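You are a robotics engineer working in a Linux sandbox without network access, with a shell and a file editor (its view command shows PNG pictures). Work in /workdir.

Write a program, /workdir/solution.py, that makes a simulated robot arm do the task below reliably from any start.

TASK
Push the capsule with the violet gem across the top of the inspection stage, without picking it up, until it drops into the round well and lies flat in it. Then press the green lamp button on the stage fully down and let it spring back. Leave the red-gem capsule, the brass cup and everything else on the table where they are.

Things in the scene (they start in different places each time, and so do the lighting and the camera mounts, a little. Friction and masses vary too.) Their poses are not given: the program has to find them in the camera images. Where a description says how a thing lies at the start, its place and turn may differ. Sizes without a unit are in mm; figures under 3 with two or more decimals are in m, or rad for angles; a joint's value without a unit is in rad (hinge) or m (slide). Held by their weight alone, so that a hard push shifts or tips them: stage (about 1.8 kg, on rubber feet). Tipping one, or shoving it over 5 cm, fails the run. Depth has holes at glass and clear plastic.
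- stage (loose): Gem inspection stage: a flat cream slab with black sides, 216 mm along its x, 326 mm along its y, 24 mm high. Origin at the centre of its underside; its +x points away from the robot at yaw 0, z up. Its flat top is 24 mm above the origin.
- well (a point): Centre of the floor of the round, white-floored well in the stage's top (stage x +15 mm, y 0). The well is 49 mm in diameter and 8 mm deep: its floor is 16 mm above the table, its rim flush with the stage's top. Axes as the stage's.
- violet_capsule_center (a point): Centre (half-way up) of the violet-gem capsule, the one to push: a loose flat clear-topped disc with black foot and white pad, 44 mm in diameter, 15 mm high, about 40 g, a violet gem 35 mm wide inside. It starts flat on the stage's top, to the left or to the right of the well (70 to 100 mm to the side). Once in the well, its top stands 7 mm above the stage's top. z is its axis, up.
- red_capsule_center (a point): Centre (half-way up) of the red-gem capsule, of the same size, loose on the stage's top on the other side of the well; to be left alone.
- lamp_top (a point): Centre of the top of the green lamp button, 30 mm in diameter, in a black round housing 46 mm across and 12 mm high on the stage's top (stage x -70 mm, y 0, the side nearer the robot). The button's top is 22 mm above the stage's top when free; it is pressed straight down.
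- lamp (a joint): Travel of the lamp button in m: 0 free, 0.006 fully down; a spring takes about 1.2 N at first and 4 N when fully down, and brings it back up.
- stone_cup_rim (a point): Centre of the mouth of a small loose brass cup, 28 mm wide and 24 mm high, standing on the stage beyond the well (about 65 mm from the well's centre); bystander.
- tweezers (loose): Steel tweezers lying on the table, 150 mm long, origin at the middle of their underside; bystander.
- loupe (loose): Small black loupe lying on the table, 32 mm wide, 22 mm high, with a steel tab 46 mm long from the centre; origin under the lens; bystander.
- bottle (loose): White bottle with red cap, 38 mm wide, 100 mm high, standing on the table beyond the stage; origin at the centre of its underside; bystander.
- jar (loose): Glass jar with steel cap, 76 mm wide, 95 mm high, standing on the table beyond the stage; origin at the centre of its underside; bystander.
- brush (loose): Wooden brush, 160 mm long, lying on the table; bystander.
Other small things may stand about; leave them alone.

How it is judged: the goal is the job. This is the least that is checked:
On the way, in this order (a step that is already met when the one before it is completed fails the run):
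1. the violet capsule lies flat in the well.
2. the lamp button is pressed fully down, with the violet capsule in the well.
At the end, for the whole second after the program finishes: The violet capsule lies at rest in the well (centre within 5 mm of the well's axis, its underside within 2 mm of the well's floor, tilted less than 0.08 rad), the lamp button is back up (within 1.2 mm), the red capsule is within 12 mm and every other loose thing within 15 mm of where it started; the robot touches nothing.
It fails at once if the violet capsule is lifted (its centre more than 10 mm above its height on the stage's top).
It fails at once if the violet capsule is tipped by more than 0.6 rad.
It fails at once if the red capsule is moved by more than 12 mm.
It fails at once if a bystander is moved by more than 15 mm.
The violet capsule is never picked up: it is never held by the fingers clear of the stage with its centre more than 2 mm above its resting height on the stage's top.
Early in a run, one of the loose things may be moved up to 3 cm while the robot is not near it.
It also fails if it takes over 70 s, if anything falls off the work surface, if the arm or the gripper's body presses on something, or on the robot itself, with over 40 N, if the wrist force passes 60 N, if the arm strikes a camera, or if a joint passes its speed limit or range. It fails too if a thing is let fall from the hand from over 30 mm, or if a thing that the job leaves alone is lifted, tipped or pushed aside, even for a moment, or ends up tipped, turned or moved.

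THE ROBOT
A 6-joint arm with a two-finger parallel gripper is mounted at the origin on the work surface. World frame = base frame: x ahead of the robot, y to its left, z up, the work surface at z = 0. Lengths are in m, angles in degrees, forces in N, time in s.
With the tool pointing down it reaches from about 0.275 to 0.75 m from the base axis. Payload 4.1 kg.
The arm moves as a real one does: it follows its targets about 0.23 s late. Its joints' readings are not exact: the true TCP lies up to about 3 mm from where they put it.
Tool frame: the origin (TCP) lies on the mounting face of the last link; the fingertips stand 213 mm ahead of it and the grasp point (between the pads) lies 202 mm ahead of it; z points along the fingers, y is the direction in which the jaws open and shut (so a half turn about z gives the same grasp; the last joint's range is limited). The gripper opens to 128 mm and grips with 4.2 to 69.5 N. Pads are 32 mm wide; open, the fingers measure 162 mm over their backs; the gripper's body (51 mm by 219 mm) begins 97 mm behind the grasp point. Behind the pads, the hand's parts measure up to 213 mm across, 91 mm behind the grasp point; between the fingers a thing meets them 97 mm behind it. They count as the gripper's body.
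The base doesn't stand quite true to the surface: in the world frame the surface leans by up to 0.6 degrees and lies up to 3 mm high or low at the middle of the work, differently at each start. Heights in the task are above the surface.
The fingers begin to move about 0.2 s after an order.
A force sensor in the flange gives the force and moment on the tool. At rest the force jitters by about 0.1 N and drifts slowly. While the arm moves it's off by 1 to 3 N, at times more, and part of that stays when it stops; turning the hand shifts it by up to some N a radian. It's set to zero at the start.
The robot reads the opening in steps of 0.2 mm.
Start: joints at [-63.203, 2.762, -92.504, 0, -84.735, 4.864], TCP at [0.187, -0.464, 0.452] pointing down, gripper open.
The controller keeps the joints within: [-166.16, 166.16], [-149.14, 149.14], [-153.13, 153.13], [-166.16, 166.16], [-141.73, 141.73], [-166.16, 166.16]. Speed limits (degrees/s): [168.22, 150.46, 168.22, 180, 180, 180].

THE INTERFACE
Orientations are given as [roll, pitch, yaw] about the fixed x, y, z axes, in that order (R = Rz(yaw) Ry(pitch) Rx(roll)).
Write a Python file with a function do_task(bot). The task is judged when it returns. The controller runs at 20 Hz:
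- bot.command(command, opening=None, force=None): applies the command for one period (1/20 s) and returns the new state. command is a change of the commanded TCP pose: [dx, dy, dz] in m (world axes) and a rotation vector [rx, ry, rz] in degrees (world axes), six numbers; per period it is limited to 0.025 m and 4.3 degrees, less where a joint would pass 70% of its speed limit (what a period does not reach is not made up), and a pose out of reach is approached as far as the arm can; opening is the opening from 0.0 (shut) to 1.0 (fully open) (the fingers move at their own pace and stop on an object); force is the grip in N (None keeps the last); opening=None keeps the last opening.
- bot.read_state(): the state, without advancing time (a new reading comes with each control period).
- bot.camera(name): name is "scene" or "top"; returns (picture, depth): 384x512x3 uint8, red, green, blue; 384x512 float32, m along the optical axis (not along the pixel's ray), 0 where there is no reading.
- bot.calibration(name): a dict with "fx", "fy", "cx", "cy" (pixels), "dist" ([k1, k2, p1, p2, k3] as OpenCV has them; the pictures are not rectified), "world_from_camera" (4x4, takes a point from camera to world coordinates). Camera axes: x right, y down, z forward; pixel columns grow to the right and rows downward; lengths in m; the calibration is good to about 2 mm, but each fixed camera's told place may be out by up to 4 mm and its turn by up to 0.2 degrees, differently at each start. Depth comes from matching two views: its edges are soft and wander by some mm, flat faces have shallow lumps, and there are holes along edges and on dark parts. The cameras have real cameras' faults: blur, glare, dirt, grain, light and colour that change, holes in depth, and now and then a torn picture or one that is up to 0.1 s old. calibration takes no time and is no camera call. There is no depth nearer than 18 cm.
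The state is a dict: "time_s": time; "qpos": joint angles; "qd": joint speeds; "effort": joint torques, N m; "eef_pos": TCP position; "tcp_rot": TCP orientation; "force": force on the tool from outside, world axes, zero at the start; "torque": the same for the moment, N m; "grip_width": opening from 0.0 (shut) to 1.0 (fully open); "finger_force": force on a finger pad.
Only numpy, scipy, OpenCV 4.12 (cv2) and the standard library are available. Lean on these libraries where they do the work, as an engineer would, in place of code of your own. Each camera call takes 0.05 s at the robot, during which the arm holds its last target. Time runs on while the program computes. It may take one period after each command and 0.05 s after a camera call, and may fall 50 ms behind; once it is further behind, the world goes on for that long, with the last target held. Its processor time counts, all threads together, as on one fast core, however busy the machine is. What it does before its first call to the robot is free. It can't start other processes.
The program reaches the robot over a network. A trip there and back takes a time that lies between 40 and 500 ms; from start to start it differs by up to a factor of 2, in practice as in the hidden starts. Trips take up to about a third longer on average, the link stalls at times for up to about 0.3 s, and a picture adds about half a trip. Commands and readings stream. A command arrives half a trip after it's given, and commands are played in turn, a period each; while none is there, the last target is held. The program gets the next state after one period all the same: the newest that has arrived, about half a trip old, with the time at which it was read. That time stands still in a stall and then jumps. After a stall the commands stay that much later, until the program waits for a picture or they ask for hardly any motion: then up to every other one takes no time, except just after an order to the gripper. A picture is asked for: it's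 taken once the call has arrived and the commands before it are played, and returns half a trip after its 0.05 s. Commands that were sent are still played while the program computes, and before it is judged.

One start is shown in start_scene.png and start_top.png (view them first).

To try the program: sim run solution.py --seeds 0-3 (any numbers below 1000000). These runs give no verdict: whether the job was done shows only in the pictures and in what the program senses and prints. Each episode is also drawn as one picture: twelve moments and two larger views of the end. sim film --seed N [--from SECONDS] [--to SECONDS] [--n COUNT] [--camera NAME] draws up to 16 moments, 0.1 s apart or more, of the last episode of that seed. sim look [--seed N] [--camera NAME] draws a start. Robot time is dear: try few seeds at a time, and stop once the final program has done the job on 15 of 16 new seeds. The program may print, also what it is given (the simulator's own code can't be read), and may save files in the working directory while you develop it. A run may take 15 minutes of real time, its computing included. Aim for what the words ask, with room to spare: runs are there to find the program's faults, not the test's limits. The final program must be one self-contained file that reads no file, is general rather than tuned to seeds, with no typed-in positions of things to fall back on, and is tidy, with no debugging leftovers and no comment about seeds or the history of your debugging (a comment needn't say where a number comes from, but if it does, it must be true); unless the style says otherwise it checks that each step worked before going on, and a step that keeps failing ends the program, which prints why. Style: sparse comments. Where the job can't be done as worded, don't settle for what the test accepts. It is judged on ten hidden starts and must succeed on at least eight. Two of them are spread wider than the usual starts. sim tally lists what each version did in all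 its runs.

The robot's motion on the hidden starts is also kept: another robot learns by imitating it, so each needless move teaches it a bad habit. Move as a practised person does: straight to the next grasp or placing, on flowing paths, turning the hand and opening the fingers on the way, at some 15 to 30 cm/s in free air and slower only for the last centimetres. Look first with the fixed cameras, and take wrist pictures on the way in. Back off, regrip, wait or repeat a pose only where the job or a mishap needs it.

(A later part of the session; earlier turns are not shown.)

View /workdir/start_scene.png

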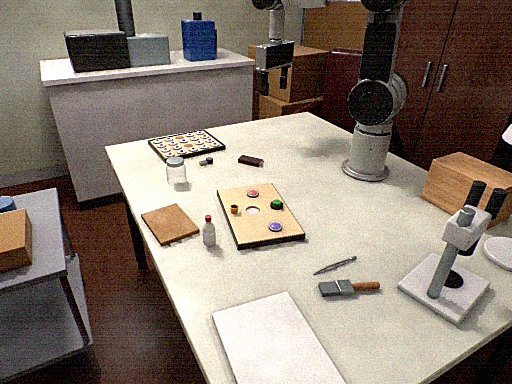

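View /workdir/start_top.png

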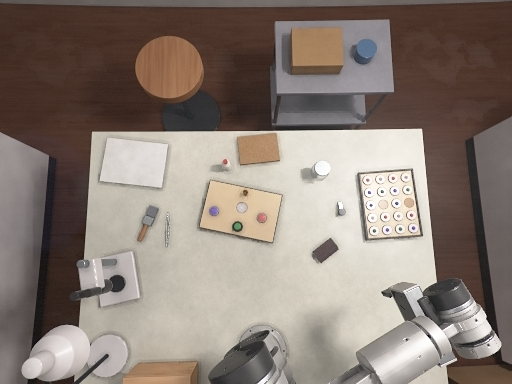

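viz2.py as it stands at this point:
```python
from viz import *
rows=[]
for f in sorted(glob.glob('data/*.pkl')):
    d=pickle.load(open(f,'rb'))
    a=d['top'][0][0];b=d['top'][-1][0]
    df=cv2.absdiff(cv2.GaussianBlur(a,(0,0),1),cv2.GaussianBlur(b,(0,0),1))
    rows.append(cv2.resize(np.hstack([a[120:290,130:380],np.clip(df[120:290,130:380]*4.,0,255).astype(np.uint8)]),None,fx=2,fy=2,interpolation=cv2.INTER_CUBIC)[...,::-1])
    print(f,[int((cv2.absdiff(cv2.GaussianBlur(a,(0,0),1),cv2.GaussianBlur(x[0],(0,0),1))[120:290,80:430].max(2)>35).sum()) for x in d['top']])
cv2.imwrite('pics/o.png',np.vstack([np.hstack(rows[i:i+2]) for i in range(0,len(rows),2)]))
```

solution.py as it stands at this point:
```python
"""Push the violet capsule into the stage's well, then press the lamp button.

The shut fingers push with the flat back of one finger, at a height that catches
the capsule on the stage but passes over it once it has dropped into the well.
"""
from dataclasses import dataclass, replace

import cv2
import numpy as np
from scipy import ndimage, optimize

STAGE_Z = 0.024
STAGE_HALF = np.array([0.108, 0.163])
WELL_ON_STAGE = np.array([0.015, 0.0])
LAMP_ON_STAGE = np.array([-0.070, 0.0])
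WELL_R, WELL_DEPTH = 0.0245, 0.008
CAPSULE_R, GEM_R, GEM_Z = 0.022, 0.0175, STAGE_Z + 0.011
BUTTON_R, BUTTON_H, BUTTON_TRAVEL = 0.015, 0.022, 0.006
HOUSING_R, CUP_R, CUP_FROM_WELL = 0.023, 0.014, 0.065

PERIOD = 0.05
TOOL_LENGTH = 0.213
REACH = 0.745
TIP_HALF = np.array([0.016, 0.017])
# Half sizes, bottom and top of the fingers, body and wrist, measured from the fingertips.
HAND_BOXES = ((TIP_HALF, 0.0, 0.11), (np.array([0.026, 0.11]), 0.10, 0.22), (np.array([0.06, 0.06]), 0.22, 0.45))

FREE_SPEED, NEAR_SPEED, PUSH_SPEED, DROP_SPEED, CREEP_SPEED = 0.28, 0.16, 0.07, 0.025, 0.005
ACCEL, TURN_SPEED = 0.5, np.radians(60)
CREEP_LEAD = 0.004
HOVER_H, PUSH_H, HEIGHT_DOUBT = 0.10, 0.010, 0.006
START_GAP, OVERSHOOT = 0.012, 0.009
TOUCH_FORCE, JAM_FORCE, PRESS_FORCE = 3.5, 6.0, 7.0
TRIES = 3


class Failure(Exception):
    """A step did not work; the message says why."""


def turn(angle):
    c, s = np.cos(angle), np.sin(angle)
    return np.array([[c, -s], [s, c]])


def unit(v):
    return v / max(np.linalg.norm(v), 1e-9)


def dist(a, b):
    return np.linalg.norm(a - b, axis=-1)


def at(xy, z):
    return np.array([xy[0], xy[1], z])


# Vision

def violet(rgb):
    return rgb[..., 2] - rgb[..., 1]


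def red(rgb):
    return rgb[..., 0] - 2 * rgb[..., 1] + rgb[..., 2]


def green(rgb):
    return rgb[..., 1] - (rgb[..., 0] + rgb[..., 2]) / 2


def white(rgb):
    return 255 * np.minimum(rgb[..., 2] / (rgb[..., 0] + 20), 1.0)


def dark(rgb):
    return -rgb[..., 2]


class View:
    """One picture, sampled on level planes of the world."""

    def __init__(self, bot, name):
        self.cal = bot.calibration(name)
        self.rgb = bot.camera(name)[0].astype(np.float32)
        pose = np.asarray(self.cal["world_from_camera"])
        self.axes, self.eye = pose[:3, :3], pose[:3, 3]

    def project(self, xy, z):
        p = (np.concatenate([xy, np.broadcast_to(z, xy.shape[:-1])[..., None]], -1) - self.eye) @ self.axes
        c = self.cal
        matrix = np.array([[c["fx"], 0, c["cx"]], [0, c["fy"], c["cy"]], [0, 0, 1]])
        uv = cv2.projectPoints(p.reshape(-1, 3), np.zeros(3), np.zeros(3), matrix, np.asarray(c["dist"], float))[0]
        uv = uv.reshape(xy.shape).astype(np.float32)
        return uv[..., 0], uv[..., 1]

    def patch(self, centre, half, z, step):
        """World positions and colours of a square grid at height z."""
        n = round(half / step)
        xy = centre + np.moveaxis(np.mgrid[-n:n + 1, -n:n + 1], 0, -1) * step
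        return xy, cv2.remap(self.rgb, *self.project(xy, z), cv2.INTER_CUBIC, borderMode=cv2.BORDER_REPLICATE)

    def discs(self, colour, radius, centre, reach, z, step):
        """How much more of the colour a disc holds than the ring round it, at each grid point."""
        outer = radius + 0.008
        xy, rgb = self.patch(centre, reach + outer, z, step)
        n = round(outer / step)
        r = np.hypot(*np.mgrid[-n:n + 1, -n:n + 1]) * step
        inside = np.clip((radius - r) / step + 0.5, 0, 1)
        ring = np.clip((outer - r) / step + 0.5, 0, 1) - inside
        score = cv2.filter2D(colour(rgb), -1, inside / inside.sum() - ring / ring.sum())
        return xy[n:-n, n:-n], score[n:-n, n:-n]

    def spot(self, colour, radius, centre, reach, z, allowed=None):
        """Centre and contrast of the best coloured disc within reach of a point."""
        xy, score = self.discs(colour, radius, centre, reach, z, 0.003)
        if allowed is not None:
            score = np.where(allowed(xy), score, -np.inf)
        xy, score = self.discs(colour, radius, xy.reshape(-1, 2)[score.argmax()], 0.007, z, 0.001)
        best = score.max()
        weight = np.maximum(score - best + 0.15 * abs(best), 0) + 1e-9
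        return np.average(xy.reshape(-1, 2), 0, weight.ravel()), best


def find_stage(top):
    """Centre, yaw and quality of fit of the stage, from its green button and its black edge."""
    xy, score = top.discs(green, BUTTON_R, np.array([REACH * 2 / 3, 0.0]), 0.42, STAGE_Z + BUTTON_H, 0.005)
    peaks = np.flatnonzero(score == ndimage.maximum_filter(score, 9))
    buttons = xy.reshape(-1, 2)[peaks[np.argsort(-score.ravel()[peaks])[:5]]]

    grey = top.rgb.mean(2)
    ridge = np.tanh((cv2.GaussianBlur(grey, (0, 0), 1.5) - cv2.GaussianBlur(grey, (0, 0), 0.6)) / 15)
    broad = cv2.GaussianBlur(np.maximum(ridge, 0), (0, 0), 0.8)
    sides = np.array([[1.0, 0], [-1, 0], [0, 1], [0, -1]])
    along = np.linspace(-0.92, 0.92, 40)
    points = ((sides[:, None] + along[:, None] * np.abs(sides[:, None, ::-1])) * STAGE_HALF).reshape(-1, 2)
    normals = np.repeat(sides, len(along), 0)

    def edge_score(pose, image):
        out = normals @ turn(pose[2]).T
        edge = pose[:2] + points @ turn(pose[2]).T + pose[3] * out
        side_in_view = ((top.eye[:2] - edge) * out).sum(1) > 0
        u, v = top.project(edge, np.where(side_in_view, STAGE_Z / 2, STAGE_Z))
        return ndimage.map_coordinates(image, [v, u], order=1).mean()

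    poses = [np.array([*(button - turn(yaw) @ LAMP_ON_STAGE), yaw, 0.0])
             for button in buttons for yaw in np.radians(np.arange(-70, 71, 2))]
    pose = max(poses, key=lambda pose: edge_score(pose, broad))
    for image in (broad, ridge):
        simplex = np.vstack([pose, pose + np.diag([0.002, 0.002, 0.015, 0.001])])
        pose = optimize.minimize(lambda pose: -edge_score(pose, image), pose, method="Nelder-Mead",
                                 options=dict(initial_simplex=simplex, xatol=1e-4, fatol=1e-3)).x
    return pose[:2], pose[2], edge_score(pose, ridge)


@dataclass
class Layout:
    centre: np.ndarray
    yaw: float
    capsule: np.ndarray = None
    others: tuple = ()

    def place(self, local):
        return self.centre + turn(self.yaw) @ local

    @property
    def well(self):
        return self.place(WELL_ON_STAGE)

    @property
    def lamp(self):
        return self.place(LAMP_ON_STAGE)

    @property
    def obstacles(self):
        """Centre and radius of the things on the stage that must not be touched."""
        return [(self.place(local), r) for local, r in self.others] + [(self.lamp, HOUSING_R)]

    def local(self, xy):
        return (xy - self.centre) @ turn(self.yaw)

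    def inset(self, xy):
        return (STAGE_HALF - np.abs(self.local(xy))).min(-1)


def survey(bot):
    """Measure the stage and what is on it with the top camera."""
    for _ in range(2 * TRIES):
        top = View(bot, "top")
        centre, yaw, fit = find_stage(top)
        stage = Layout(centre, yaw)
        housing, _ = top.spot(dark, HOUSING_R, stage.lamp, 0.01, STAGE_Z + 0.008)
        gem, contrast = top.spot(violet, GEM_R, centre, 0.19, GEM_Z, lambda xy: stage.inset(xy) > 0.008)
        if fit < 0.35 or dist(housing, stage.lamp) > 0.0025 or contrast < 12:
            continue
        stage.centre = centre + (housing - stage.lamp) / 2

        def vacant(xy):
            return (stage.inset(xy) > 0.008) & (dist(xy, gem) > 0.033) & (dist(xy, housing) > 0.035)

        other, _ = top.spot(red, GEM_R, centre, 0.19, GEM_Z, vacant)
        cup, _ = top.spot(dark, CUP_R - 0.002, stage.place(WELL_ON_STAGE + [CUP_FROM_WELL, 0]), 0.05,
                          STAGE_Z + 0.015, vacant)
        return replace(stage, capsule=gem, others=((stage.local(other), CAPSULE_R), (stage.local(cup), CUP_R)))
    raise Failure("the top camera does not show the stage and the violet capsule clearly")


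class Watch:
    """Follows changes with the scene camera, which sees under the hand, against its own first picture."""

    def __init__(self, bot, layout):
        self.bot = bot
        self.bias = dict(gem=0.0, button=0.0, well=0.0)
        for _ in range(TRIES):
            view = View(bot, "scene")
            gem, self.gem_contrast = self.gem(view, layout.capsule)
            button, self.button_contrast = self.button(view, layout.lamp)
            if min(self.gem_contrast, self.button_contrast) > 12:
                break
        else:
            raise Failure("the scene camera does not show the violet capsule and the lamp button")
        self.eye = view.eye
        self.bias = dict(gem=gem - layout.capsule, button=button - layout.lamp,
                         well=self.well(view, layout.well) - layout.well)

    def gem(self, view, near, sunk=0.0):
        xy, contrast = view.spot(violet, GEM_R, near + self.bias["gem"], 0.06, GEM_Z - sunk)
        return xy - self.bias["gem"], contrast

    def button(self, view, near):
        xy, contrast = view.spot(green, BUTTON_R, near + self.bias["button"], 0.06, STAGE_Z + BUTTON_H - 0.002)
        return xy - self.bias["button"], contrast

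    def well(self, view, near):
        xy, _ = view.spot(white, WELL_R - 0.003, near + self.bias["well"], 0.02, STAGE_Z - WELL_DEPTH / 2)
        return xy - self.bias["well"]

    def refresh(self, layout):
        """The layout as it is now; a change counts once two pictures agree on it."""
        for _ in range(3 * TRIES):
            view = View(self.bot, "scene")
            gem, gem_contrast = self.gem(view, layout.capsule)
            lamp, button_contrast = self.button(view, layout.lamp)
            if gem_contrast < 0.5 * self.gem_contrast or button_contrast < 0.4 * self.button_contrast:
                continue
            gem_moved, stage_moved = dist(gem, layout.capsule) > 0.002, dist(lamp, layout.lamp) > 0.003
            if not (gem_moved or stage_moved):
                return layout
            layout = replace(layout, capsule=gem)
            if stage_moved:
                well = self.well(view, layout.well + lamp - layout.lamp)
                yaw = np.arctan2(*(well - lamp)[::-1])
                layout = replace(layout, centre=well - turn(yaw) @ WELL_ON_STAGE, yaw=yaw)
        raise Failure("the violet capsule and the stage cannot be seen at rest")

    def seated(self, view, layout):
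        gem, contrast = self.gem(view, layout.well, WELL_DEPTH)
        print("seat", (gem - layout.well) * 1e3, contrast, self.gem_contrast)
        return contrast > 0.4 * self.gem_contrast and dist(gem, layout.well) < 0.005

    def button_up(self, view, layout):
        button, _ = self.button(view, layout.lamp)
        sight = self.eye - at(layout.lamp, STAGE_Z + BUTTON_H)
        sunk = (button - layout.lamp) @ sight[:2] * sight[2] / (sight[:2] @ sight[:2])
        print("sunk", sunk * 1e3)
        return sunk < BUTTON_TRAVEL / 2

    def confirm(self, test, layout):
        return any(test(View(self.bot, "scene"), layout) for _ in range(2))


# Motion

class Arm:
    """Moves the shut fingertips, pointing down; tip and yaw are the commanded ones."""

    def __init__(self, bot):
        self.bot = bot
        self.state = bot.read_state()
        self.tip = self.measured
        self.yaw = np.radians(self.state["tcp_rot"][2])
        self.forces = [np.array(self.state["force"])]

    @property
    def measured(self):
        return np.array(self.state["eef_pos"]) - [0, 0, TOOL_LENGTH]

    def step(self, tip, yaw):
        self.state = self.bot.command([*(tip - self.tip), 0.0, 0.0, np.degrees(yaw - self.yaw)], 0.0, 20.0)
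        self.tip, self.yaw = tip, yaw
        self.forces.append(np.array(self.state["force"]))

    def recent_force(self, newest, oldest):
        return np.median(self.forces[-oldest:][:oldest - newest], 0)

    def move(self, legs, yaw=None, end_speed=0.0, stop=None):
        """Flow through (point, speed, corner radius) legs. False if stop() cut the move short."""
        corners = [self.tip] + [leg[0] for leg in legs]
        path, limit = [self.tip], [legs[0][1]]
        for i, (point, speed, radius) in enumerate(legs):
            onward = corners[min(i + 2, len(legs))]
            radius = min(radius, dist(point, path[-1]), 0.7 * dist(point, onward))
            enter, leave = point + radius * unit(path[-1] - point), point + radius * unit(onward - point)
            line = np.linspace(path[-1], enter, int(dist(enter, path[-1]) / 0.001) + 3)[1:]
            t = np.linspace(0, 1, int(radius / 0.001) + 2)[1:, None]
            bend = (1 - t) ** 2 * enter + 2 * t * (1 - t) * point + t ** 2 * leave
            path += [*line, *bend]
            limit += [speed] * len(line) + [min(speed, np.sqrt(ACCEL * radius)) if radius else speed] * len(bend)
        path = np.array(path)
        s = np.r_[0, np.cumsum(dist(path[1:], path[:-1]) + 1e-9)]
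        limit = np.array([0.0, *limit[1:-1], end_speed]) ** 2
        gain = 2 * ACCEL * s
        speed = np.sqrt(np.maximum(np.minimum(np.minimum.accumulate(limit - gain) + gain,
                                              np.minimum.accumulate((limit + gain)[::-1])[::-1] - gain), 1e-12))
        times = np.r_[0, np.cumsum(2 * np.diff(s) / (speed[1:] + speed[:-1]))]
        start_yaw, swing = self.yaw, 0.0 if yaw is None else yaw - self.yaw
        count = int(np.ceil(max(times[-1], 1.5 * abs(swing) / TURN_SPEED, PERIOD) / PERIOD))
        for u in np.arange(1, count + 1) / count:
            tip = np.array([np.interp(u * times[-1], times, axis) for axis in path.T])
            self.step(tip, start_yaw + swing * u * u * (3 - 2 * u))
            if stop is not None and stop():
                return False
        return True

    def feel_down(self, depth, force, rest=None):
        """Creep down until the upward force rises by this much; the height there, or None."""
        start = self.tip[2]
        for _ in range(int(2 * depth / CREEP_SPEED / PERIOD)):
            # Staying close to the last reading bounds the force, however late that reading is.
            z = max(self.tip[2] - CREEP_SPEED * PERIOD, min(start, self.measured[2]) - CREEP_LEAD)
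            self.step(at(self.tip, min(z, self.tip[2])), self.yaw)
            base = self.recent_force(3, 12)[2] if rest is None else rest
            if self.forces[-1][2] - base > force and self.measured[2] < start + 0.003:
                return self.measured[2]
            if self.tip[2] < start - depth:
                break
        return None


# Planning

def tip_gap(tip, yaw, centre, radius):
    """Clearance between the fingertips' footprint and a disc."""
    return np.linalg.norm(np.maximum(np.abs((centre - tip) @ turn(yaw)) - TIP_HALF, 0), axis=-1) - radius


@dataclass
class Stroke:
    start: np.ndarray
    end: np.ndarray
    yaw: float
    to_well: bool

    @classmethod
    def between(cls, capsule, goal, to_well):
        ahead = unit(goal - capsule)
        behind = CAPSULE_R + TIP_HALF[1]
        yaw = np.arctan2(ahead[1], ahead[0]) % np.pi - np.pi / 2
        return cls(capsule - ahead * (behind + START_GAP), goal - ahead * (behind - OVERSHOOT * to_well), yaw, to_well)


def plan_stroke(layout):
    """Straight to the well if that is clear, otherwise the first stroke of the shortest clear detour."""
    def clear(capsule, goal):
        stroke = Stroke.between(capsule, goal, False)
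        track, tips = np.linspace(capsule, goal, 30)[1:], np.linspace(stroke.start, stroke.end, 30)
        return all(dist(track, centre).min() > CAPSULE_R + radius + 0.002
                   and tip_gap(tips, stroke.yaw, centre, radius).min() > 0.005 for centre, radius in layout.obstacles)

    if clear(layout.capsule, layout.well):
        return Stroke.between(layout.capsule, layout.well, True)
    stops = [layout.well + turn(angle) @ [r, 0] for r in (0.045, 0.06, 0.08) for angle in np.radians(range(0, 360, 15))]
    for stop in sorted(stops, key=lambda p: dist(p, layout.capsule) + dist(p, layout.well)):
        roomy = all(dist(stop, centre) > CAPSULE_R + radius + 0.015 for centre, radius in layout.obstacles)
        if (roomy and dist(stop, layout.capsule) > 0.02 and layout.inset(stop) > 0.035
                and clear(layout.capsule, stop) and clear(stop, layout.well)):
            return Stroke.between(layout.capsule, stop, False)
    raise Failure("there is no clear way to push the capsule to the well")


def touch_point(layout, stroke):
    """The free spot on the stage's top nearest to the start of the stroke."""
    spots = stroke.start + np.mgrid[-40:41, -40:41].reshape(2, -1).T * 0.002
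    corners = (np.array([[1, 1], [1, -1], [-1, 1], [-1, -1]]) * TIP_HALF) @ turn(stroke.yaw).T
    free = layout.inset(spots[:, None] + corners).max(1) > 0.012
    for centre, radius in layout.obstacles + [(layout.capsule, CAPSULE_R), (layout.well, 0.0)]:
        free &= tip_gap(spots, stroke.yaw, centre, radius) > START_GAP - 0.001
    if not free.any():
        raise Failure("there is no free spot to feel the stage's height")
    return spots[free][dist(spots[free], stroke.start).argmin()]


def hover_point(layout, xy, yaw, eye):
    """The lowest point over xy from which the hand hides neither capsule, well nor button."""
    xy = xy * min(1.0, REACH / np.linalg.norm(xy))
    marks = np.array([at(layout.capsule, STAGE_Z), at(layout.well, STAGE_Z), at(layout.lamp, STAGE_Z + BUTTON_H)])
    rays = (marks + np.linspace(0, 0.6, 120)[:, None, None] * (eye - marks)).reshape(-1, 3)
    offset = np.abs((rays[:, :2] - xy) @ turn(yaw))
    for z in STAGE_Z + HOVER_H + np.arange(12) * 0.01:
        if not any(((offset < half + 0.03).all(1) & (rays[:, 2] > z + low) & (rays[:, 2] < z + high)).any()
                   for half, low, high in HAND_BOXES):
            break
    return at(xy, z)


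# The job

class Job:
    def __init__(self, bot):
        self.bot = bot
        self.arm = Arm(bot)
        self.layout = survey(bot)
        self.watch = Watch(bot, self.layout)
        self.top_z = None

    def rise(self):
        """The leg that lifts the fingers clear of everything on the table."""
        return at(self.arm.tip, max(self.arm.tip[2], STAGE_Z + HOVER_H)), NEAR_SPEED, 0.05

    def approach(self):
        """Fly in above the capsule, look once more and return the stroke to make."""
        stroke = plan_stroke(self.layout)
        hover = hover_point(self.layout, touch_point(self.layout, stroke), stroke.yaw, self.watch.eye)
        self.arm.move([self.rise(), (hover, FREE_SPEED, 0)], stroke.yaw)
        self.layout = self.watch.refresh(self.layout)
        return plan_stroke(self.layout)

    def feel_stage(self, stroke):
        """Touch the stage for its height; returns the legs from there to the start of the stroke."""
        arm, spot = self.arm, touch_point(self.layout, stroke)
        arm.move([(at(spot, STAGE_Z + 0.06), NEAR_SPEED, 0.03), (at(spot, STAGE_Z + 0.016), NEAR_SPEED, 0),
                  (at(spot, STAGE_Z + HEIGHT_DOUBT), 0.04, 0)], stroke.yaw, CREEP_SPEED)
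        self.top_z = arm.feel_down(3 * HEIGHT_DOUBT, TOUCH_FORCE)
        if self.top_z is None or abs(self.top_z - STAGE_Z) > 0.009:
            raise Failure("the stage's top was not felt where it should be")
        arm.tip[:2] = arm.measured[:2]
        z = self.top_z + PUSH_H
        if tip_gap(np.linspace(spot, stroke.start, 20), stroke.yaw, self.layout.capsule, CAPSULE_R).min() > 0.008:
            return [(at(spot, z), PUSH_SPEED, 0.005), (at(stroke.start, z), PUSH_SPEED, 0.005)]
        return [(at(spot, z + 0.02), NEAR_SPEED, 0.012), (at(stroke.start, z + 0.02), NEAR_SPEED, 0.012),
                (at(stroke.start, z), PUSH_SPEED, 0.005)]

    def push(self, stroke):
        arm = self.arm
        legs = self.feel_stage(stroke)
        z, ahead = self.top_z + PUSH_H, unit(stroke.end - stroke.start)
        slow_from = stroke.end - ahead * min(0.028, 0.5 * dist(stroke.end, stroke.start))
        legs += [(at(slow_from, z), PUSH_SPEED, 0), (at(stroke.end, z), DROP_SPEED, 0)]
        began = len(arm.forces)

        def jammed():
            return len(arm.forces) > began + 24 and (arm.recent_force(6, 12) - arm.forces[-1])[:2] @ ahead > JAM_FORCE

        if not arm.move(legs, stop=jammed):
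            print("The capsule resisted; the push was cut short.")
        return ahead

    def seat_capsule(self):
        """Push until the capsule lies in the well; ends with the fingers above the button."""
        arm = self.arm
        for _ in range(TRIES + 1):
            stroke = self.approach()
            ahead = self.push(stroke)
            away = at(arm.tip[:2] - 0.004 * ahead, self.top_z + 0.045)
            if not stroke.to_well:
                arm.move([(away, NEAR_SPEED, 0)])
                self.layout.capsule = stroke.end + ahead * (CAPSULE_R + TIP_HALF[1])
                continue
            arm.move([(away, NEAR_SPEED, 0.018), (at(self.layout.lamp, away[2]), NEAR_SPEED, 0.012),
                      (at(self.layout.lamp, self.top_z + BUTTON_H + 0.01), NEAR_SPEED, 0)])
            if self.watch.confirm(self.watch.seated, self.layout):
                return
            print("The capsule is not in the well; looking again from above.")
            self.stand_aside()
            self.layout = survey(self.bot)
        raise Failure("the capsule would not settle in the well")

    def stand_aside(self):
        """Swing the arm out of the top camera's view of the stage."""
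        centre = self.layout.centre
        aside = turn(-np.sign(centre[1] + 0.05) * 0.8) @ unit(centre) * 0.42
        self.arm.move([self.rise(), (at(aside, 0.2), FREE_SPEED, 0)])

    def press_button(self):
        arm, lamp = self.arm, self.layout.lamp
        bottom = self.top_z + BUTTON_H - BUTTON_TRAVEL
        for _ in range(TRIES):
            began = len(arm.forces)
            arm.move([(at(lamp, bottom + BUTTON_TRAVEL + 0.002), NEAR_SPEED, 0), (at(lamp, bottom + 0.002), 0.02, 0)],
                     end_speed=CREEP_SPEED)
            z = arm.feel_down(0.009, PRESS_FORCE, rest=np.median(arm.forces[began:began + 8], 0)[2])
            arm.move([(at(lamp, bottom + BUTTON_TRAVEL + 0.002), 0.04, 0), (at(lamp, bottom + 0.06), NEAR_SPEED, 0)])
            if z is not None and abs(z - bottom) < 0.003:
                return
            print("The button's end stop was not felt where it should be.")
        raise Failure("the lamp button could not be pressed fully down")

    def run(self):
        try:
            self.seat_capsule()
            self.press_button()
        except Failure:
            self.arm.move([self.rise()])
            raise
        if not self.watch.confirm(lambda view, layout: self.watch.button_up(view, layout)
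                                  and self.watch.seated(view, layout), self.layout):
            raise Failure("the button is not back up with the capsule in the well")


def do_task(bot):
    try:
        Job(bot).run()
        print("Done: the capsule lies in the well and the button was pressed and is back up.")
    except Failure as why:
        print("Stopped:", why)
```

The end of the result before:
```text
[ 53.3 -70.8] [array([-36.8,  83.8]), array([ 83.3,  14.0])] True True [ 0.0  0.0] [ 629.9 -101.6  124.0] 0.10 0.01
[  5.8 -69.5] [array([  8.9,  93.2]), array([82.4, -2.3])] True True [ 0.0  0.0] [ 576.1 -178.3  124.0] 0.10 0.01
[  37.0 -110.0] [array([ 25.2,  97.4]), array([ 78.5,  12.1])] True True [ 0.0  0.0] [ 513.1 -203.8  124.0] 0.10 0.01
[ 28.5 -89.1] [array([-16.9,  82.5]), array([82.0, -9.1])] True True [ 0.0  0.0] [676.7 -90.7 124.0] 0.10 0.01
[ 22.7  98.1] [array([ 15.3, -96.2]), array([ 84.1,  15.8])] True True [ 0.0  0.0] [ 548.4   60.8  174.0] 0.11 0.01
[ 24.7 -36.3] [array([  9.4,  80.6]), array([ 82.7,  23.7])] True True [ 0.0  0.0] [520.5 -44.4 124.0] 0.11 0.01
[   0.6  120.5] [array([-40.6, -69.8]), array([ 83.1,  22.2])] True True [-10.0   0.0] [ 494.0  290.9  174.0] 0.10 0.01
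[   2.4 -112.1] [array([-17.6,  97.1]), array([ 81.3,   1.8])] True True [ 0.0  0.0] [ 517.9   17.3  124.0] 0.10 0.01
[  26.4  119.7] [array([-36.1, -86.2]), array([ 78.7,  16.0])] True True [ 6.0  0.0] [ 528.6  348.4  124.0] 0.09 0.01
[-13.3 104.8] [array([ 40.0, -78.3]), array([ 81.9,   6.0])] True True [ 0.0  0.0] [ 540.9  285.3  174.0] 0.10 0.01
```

```bash
cd /workdir; python3 mk.py; sim run dev.py --seeds 0-2
```

```text
seed 0: ran (15.12 s, 0.06 s of it while the program computed)
  peaks (forces smoothed over 0.04 s; joint_speed as a share of its limit): {'wrist_N': 35.04, 'joint_speed': 0.19}
  printed:
    well [536.3 -42.3] yaw -20 caps [  37. -110.] others [array([25.3, 97.3]), array([78.5, 12.1])]
    felt 25.0 cmd 21.7 t 6.1
    seat [-1.3  0.7] 60.256264 85.14373
    felt 42.1 cmd 38.7 t 12.4
    sunk -0.734696196523382
    seat [-2.1  1. ] 67.55885 85.14373
    Done: the capsule lies in the well and the button was pressed and is back up.
    log 63363 pics 5
seed 1: ran (15.64 s, 0.07 s of it while the program computed)
  peaks (forces smoothed over 0.04 s; joint_speed as a share of its limit): {'wrist_N': 27.56, 'joint_speed': 0.19}
  printed:
    well [613.4  35.4] yaw 18 caps [ 28.6 -89.1] others [array([-17. ,  82.5]), array([82. , -9.1])]
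    felt 22.5 cmd 19.5 t 7.1
    seat [-1.6  0.2] 62.896976 83.559204
    felt 40.0 cmd 37.0 t 12.9
    sunk 0.6955427315623645
    seat [-1.8 -0.1] 73.39645 83.559204
    Done: the capsule lies in the well and the button was pressed and is back up.
    log 30540 pics 5
seed 2: ran (15.0 s, 0.07 s of it while the program computed)
  peaks (forces smoothed over 0.04 s; joint_speed as a share of its limit): {'wrist_N': 25.83, 'joint_speed': 0.19}
  printed:
    well [625.2 -67.6] yaw -16 caps [  5.9 -69.2] others [array([ 9. , 93.1]), array([82.1, -2.5])]
    felt 21.3 cmd 18.2 t 6.8
    seat [-0.4  0.1] 76.33526 74.312775
    felt 38.2 cmd 35.3 t 12.4
    sunk 0.0969707382854597
    seat [-0.5 -0. ] 75.706245 74.312775
    Done: the capsule lies in the well and the button was pressed and is back up.
    log 60517 pics 5
seed 0 drawn, picture: /workdir/pics/film_14_0.png
seed 1 drawn, picture: /workdir/pics/film_14_1.png
seed 2 drawn, picture: /workdir/pics/film_14_2.png
3 run
```

```bash
cd /workdir; cat > show.py <<'E'
import sys,pickle,numpy as np,cv2
import solution as S
class B:
    def __init__(s,d,im):s.d=d;s.im=im
    def calibration(s,n):return s.d['cal'][n]
    def camera(s,n):return s.im,None
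def plot(ys,cols,lo,hi,H=170,W=900):
    im=np.full((H,W,3),255,np.uint8)
    for y,c in zip(ys,cols):
        cv2.polylines(im,[np.c_[np.linspace(0,W-1,len(y)),np.clip((hi-y)/(hi-lo),0,1)*(H-1)].astype(np.int32)],False,c,1)
    cv2.putText(im,'%g..%g'%(lo,hi),(2,12),0,.4,0);im[-1]=0;return im
rows=[]
for k in sys.argv[1:]:
    d=pickle.load(open('logs/%s.pkl'%k,'rb'));L=d['log'];t=[]
    for n,i,im in d['ims'][2:][:4]:
        v=S.View(B(d,im),n);u,w=v.project(d['well'][None],.024);x,y=int(u[0]),int(w[0])
        t.append(cv2.resize(np.pad(im,((60,60),(60,60),(0,0)))[y+35:y+85,x+25:x+95,::-1],(336,240),interpolation=cv2.INTER_CUBIC))
    t+= [t[0]*0]*(4-len(t))
    z=(L[:,[3,6]]-.213-d['top_z'])*1e3
    a=np.vstack([plot([z[:,0],z[:,1],z[:,0]*0+7,z[:,0]*0+15],[(255,0,0),(0,0,255),(200,200,200),(200,200,200)],-5,30,120,650),plot(L[:,7:10].T,[(0,0,255),(0,160,0),(255,0,0)],-15,35,120,650)])
    rows.append(np.hstack(t+[a]))
cv2.imwrite('pics/o.png',np.vstack(rows))
E
python3 show.py 63363 30540 60517
```

View /workdir/pics/o.png

View /workdir/pics/film_14_0.png

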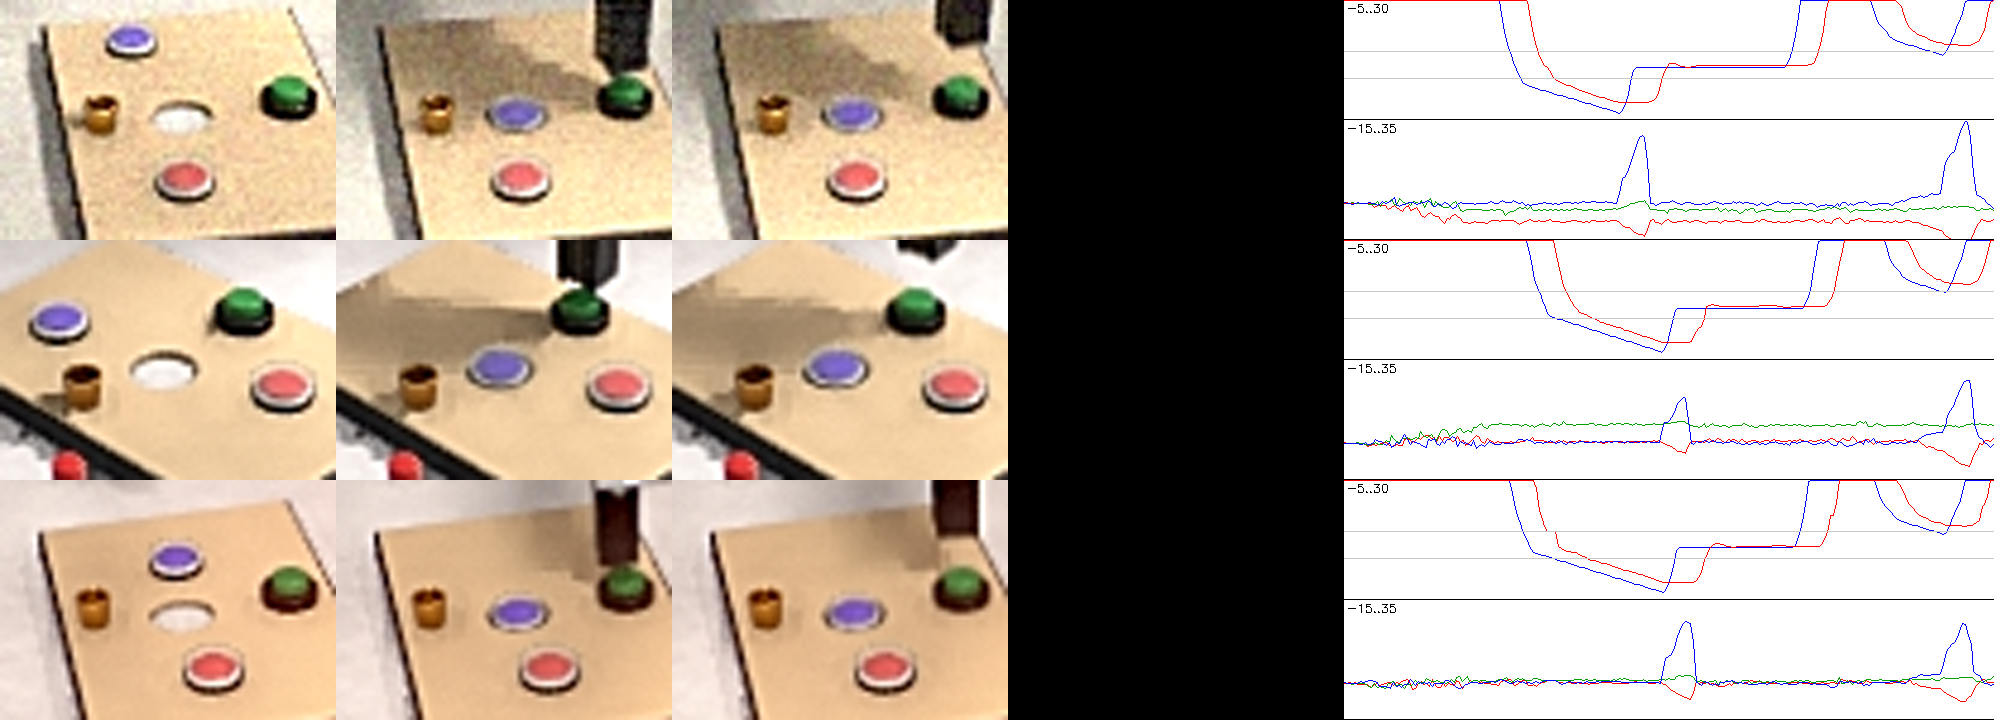

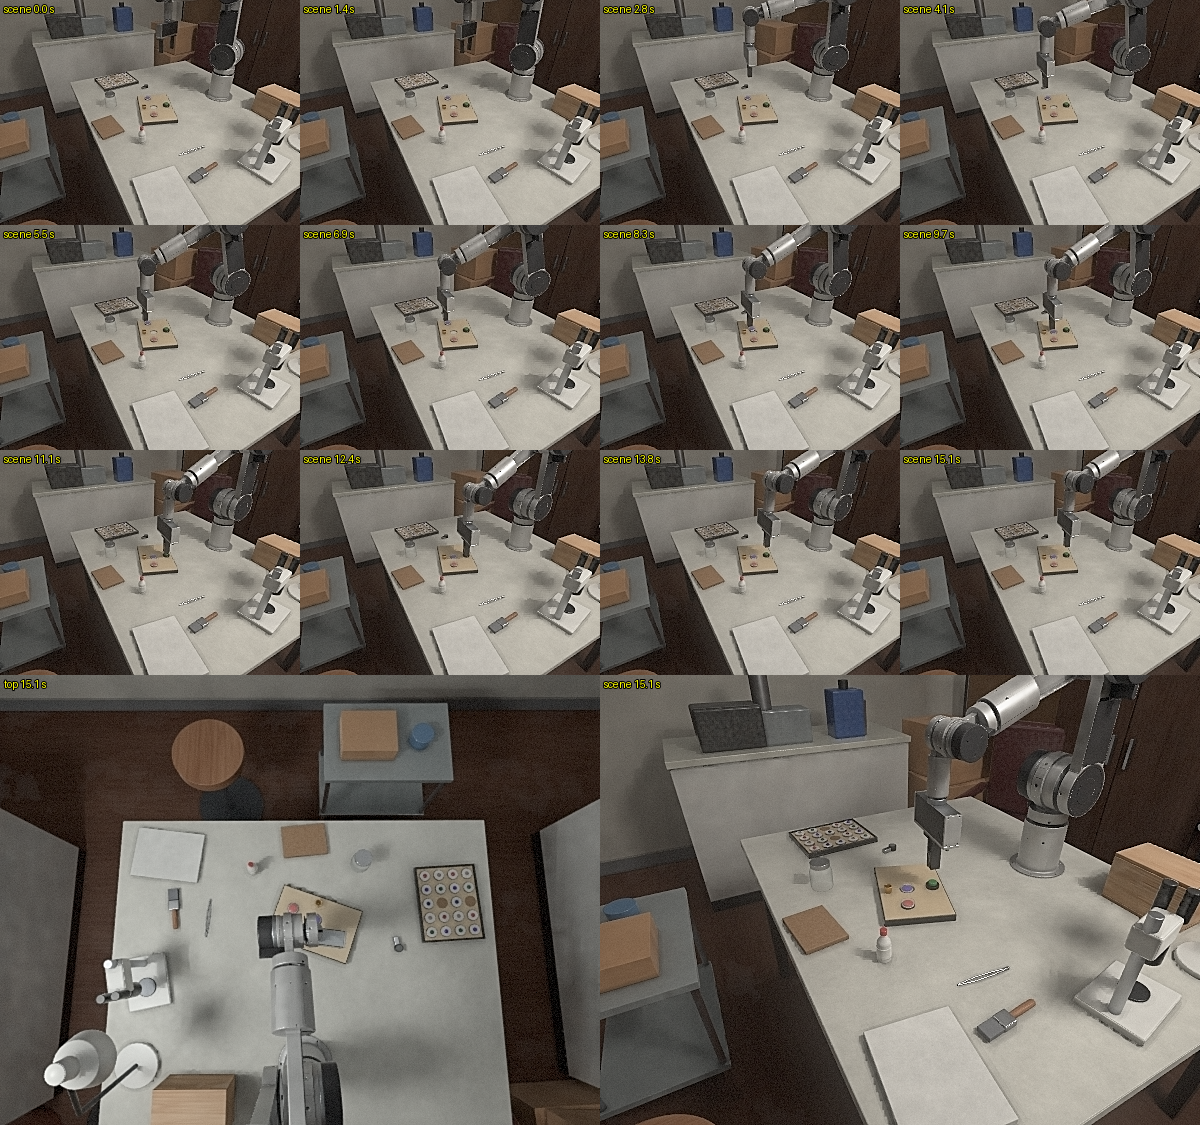

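```bash
cd /workdir; python3 - <<'E'
import pickle,numpy as np
np.set_printoptions(precision=1,suppress=True,linewidth=200)
for k in (63363,30540,60517):
    d=pickle.load(open('logs/%s.pkl'%k,'rb'));L=d['log'];i=d['ims'][3][1]
    print(k,' | '.join('%.1f:%.1f'%((l[6]-.213-d['top_z'])*1e3,l[9]) for l in L[i+6:]))
E
```

```text
63363 32.5:-0.1 | 32.5:-0.2 | 32.3:-0.4 | 31.7:-0.8 | 30.6:0.3 | 28.9:0.3 | 28.0:1.0 | 26.0:0.6 | 23.3:1.2 | 22.0:1.9 | 21.1:2.5 | 20.4:2.3 | 19.8:2.4 | 19.5:3.1 | 19.2:2.5 | 18.9:3.0 | 18.3:3.4 | 18.0:3.9 | 17.7:3.8 | 17.6:3.8 | 17.4:4.1 | 17.2:9.7 | 17.0:17.2 | 16.9:19.1 | 16.9:20.8 | 16.9:21.7 | 16.8:24.7 | 16.7:29.1 | 16.6:32.2 | 16.6:34.2 | 16.6:34.0 | 16.7:27.5 | 17.1:12.4 | 17.6:3.8 | 18.2:2.8 | 19.3:2.4 | 21.1:1.5 | 25.7:-0.2 | 29.3:-1.0 | 33.9:-2.0
30540 32.3:-0.0 | 32.2:0.2 | 31.8:-0.1 | 30.8:0.1 | 29.2:0.6 | 27.9:1.0 | 26.0:0.5 | 24.2:0.2 | 22.9:1.7 | 21.7:2.6 | 21.1:3.1 | 20.5:3.9 | 19.9:3.7 | 19.3:4.0 | 18.7:4.2 | 18.4:4.6 | 18.2:4.4 | 17.9:4.5 | 17.5:7.3 | 17.4:11.5 | 17.3:13.9 | 17.3:15.4 | 17.2:18.0 | 17.1:21.0 | 17.1:23.5 | 17.0:25.5 | 17.0:26.3 | 17.0:26.3 | 17.1:21.8 | 17.4:7.8 | 18.1:4.0 | 19.1:2.2 | 21.1:1.5 | 23.5:-0.2 | 26.1:-0.7 | 29.9:-1.6 | 32.2:-0.5
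60517 32.1:0.4 | 31.8:0.7 | 31.4:0.6 | 30.5:0.2 | 28.7:0.3 | 27.1:-0.3 | 25.3:-0.2 | 23.6:0.6 | 22.5:2.0 | 21.5:2.4 | 20.4:2.6 | 19.8:3.3 | 19.2:3.5 | 18.9:3.3 | 18.6:3.4 | 18.2:3.5 | 17.9:3.8 | 17.6:3.6 | 17.6:3.6 | 17.4:4.3 | 16.9:7.8 | 16.7:13.6 | 16.7:14.9 | 16.6:16.5 | 16.6:17.0 | 16.6:19.2 | 16.5:22.8 | 16.4:24.9 | 16.4:24.8 | 16.6:19.9 | 16.6:16.1 | 17.0:4.9 | 17.5:3.5 | 18.2:3.2 | 22.2:1.0 | 22.6:0.0 | 25.0:-0.1 | 33.9:-1.1 | 38.5:-0.5
```

```bash
cd /workdir; python3 - <<'E'
s=open('solution.py').read()
s=s.replace("0.07, 0.025, 0.005\n","0.07, 0.025, 0.004\n").replace("CREEP_LEAD = 0.004","CREEP_LEAD = 0.003").replace("0.10, 0.010, 0.006","0.10, 0.010, 0.005")
s=s.replace("""                return self.measured[2]
""","""                z = self.measured[2]
                self.step(at(self.tip, z + 0.001), self.yaw)
                return z
""")
s=s.replace("(at(lamp, bottom + 0.002), 0.02, 0)]","(at(lamp, bottom + 0.003), 0.02, 0)]")
s=s.replace("abs(z - bottom) < 0.003:","-0.003 < z - bottom < 0.004:")
open('solution.py','w').write(s)
E
cat > pA.py <<'E'
TAG='A'
_p=Job.push;N=[0]
def _pp(s,st):
    if N[0]==0: st.end=st.end-unit(st.end-st.start)*0.015
    N[0]+=1;return _p(s,st)
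Job.push=_pp
E
cat > pB.py <<'E'
TAG='B'
_p=Job.push;N=[0]
def _pp(s,st):
    if N[0]==0:
        l=s.layout;n=turn(np.pi/2)@unit(l.well-l.capsule);st=Stroke.between(l.capsule,l.well+n*0.005,True)
    N[0]+=1;return _p(s,st)
Job.push=_pp
E
cat > pC.py <<'E'
TAG='C'
_a=Job.approach;N=[0]
def _aa(s):
    if N[0]==0:
        l=s.layout;s.layout=replace(l,centre=l.centre+[.02,-.02],capsule=l.capsule+[-.02,.02],yaw=l.yaw+.05)
    N[0]+=1;st=_a(s);print('to_well',st.to_well,'well now',s.layout.well*1e3);return st
Job.approach=_aa
CUP_R_REAL=CUP_R
_s=survey
def survey(b):
    l=_s(b);return replace(l,others=(l.others[0],(l.others[1][0],0.034)))
E
python3 mk.py pA.py; sim run dev.py --seeds 5-6; python3 mk.py pB.py; sim run dev.py --seeds 7-8;python3 mk.py pC.py; sim run dev.py --seeds 35
```

```text
seed 5: ran (18.17 s, 0.05 s of it while the program computed)
  peaks (forces smoothed over 0.04 s; joint_speed as a share of its limit): {'wrist_N': 25.71, 'joint_speed': 0.27}
  printed:
    well [497.7 118.7] yaw -9 caps [  0.4 120.6] others [array([-40.6, -69.6]), array([83.1, 22.3])]
    felt 24.6 cmd 25.6 t 8.3
    seat [ 1.6 -0.2] 80.3677 99.301414
    felt 39.9 cmd 40.9 t 15.4
    sunk 0.767330236383145
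    seat [1.2 0. ] 81.09682 99.301414
    Done: the capsule lies in the well and the button was pressed and is back up.
    log 87902 pics 5
seed 6: ran (15.08 s, 0.06 s of it while the program computed)
  peaks (forces smoothed over 0.04 s; joint_speed as a share of its limit): {'wrist_N': 21.61, 'joint_speed': 0.23}
  printed:
    well [524.3 -86.7] yaw -5 caps [22.8 97.7] others [array([ 15.1, -96.2]), array([84.2, 15.4])]
    MOVED caps [ 0.2 -0. ] well [-0.1  0.5]
    felt 26.4 cmd 27.4 t 6.7
    seat [-0.1  0.2] 48.608494 55.71617
    felt 43.2 cmd 44.2 t 12.5
    sunk 0.29789990223285273
    seat [-0.5  0.6] 47.718082 55.71617
    Done: the capsule lies in the well and the button was pressed and is back up.
    log 53832 pics 6
seed 5 drawn, picture: /workdir/pics/film_16_5.png
seed 6 drawn, picture: /workdir/pics/film_16_6.png
2 run
seed 7: ran (16.15 s, 0.05 s of it while the program computed)
  peaks (forces smoothed over 0.04 s; joint_speed as a share of its limit): {'wrist_N': 23.97, 'joint_speed': 0.22}
  printed:
    well [566.8 173.6] yaw -11 caps [   2.4 -112. ] others [array([-17.6,  97.1]), array([81.2,  1.7])]
    felt 24.6 cmd 25.6 t 7.0
    seat [ 1.3 -0.6] 76.39425 83.17437
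    felt 41.7 cmd 42.7 t 13.5
    sunk 1.264653508792621
    seat [ 1.3 -0.6] 74.98931 83.17437
    Done: the capsule lies in the well and the button was pressed and is back up.
    log 32739 pics 5
seed 8: ran (18.06 s, 0.06 s of it while the program computed)
  peaks (forces smoothed over 0.04 s; joint_speed as a share of its limit): {'wrist_N': 24.22, 'joint_speed': 0.26}
  printed:
    well [540.5 178.1] yaw 11 caps [ 26.5 119.7] others [array([-36. , -86.4]), array([78.7, 15.8])]
    felt 22.9 cmd 23.9 t 8.5
    seat [-0.6 -0.4] 63.07374 67.30613
    felt 39.8 cmd 40.8 t 15.4
    sunk 1.9455705025595698
    seat [-0.4 -0.5] 67.72063 67.30613
    Done: the capsule lies in the well and the button was pressed and is back up.
    log 4911 pics 5
seed 7 drawn, picture: /workdir/pics/film_18_7.png
seed 8 drawn, picture: /workdir/pics/film_18_8.png
2 run
seed 35: ran (17.43 s, 0.05 s of it while the program computed)
  peaks (forces smoothed over 0.04 s; joint_speed as a share of its limit): {'wrist_N': 25.58, 'joint_speed': 0.2}
  printed:
    well [622.6 -76.2] yaw 18 caps [-54.7 111.2] others [array([ 26.8, -72.7]), array([ 82.3, -26.9])]
    MOVED caps [ 19.6 -20. ] well [-19.6  19.3]
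    to_well True well now [622.8 -76.2]
    felt 24.6 cmd 25.6 t 7.6
    seat [-0.7  1.9] 45.634525 62.13196
    felt 39.5 cmd 40.5 t 14.8
    sunk 0.4243900698819573
    seat [-1.8  1.5] 52.29201 62.13196
    Done: the capsule lies in the well and the button was pressed and is back up.
    log 30187 pics 6
seed 35 drawn, picture: /workdir/pics/film_19_35.png
1 run
```

```bash
cd /workdir; python3 show.py A87902 A53832 B32739 B4911 C30187
```

View /workdir/pics/o.png

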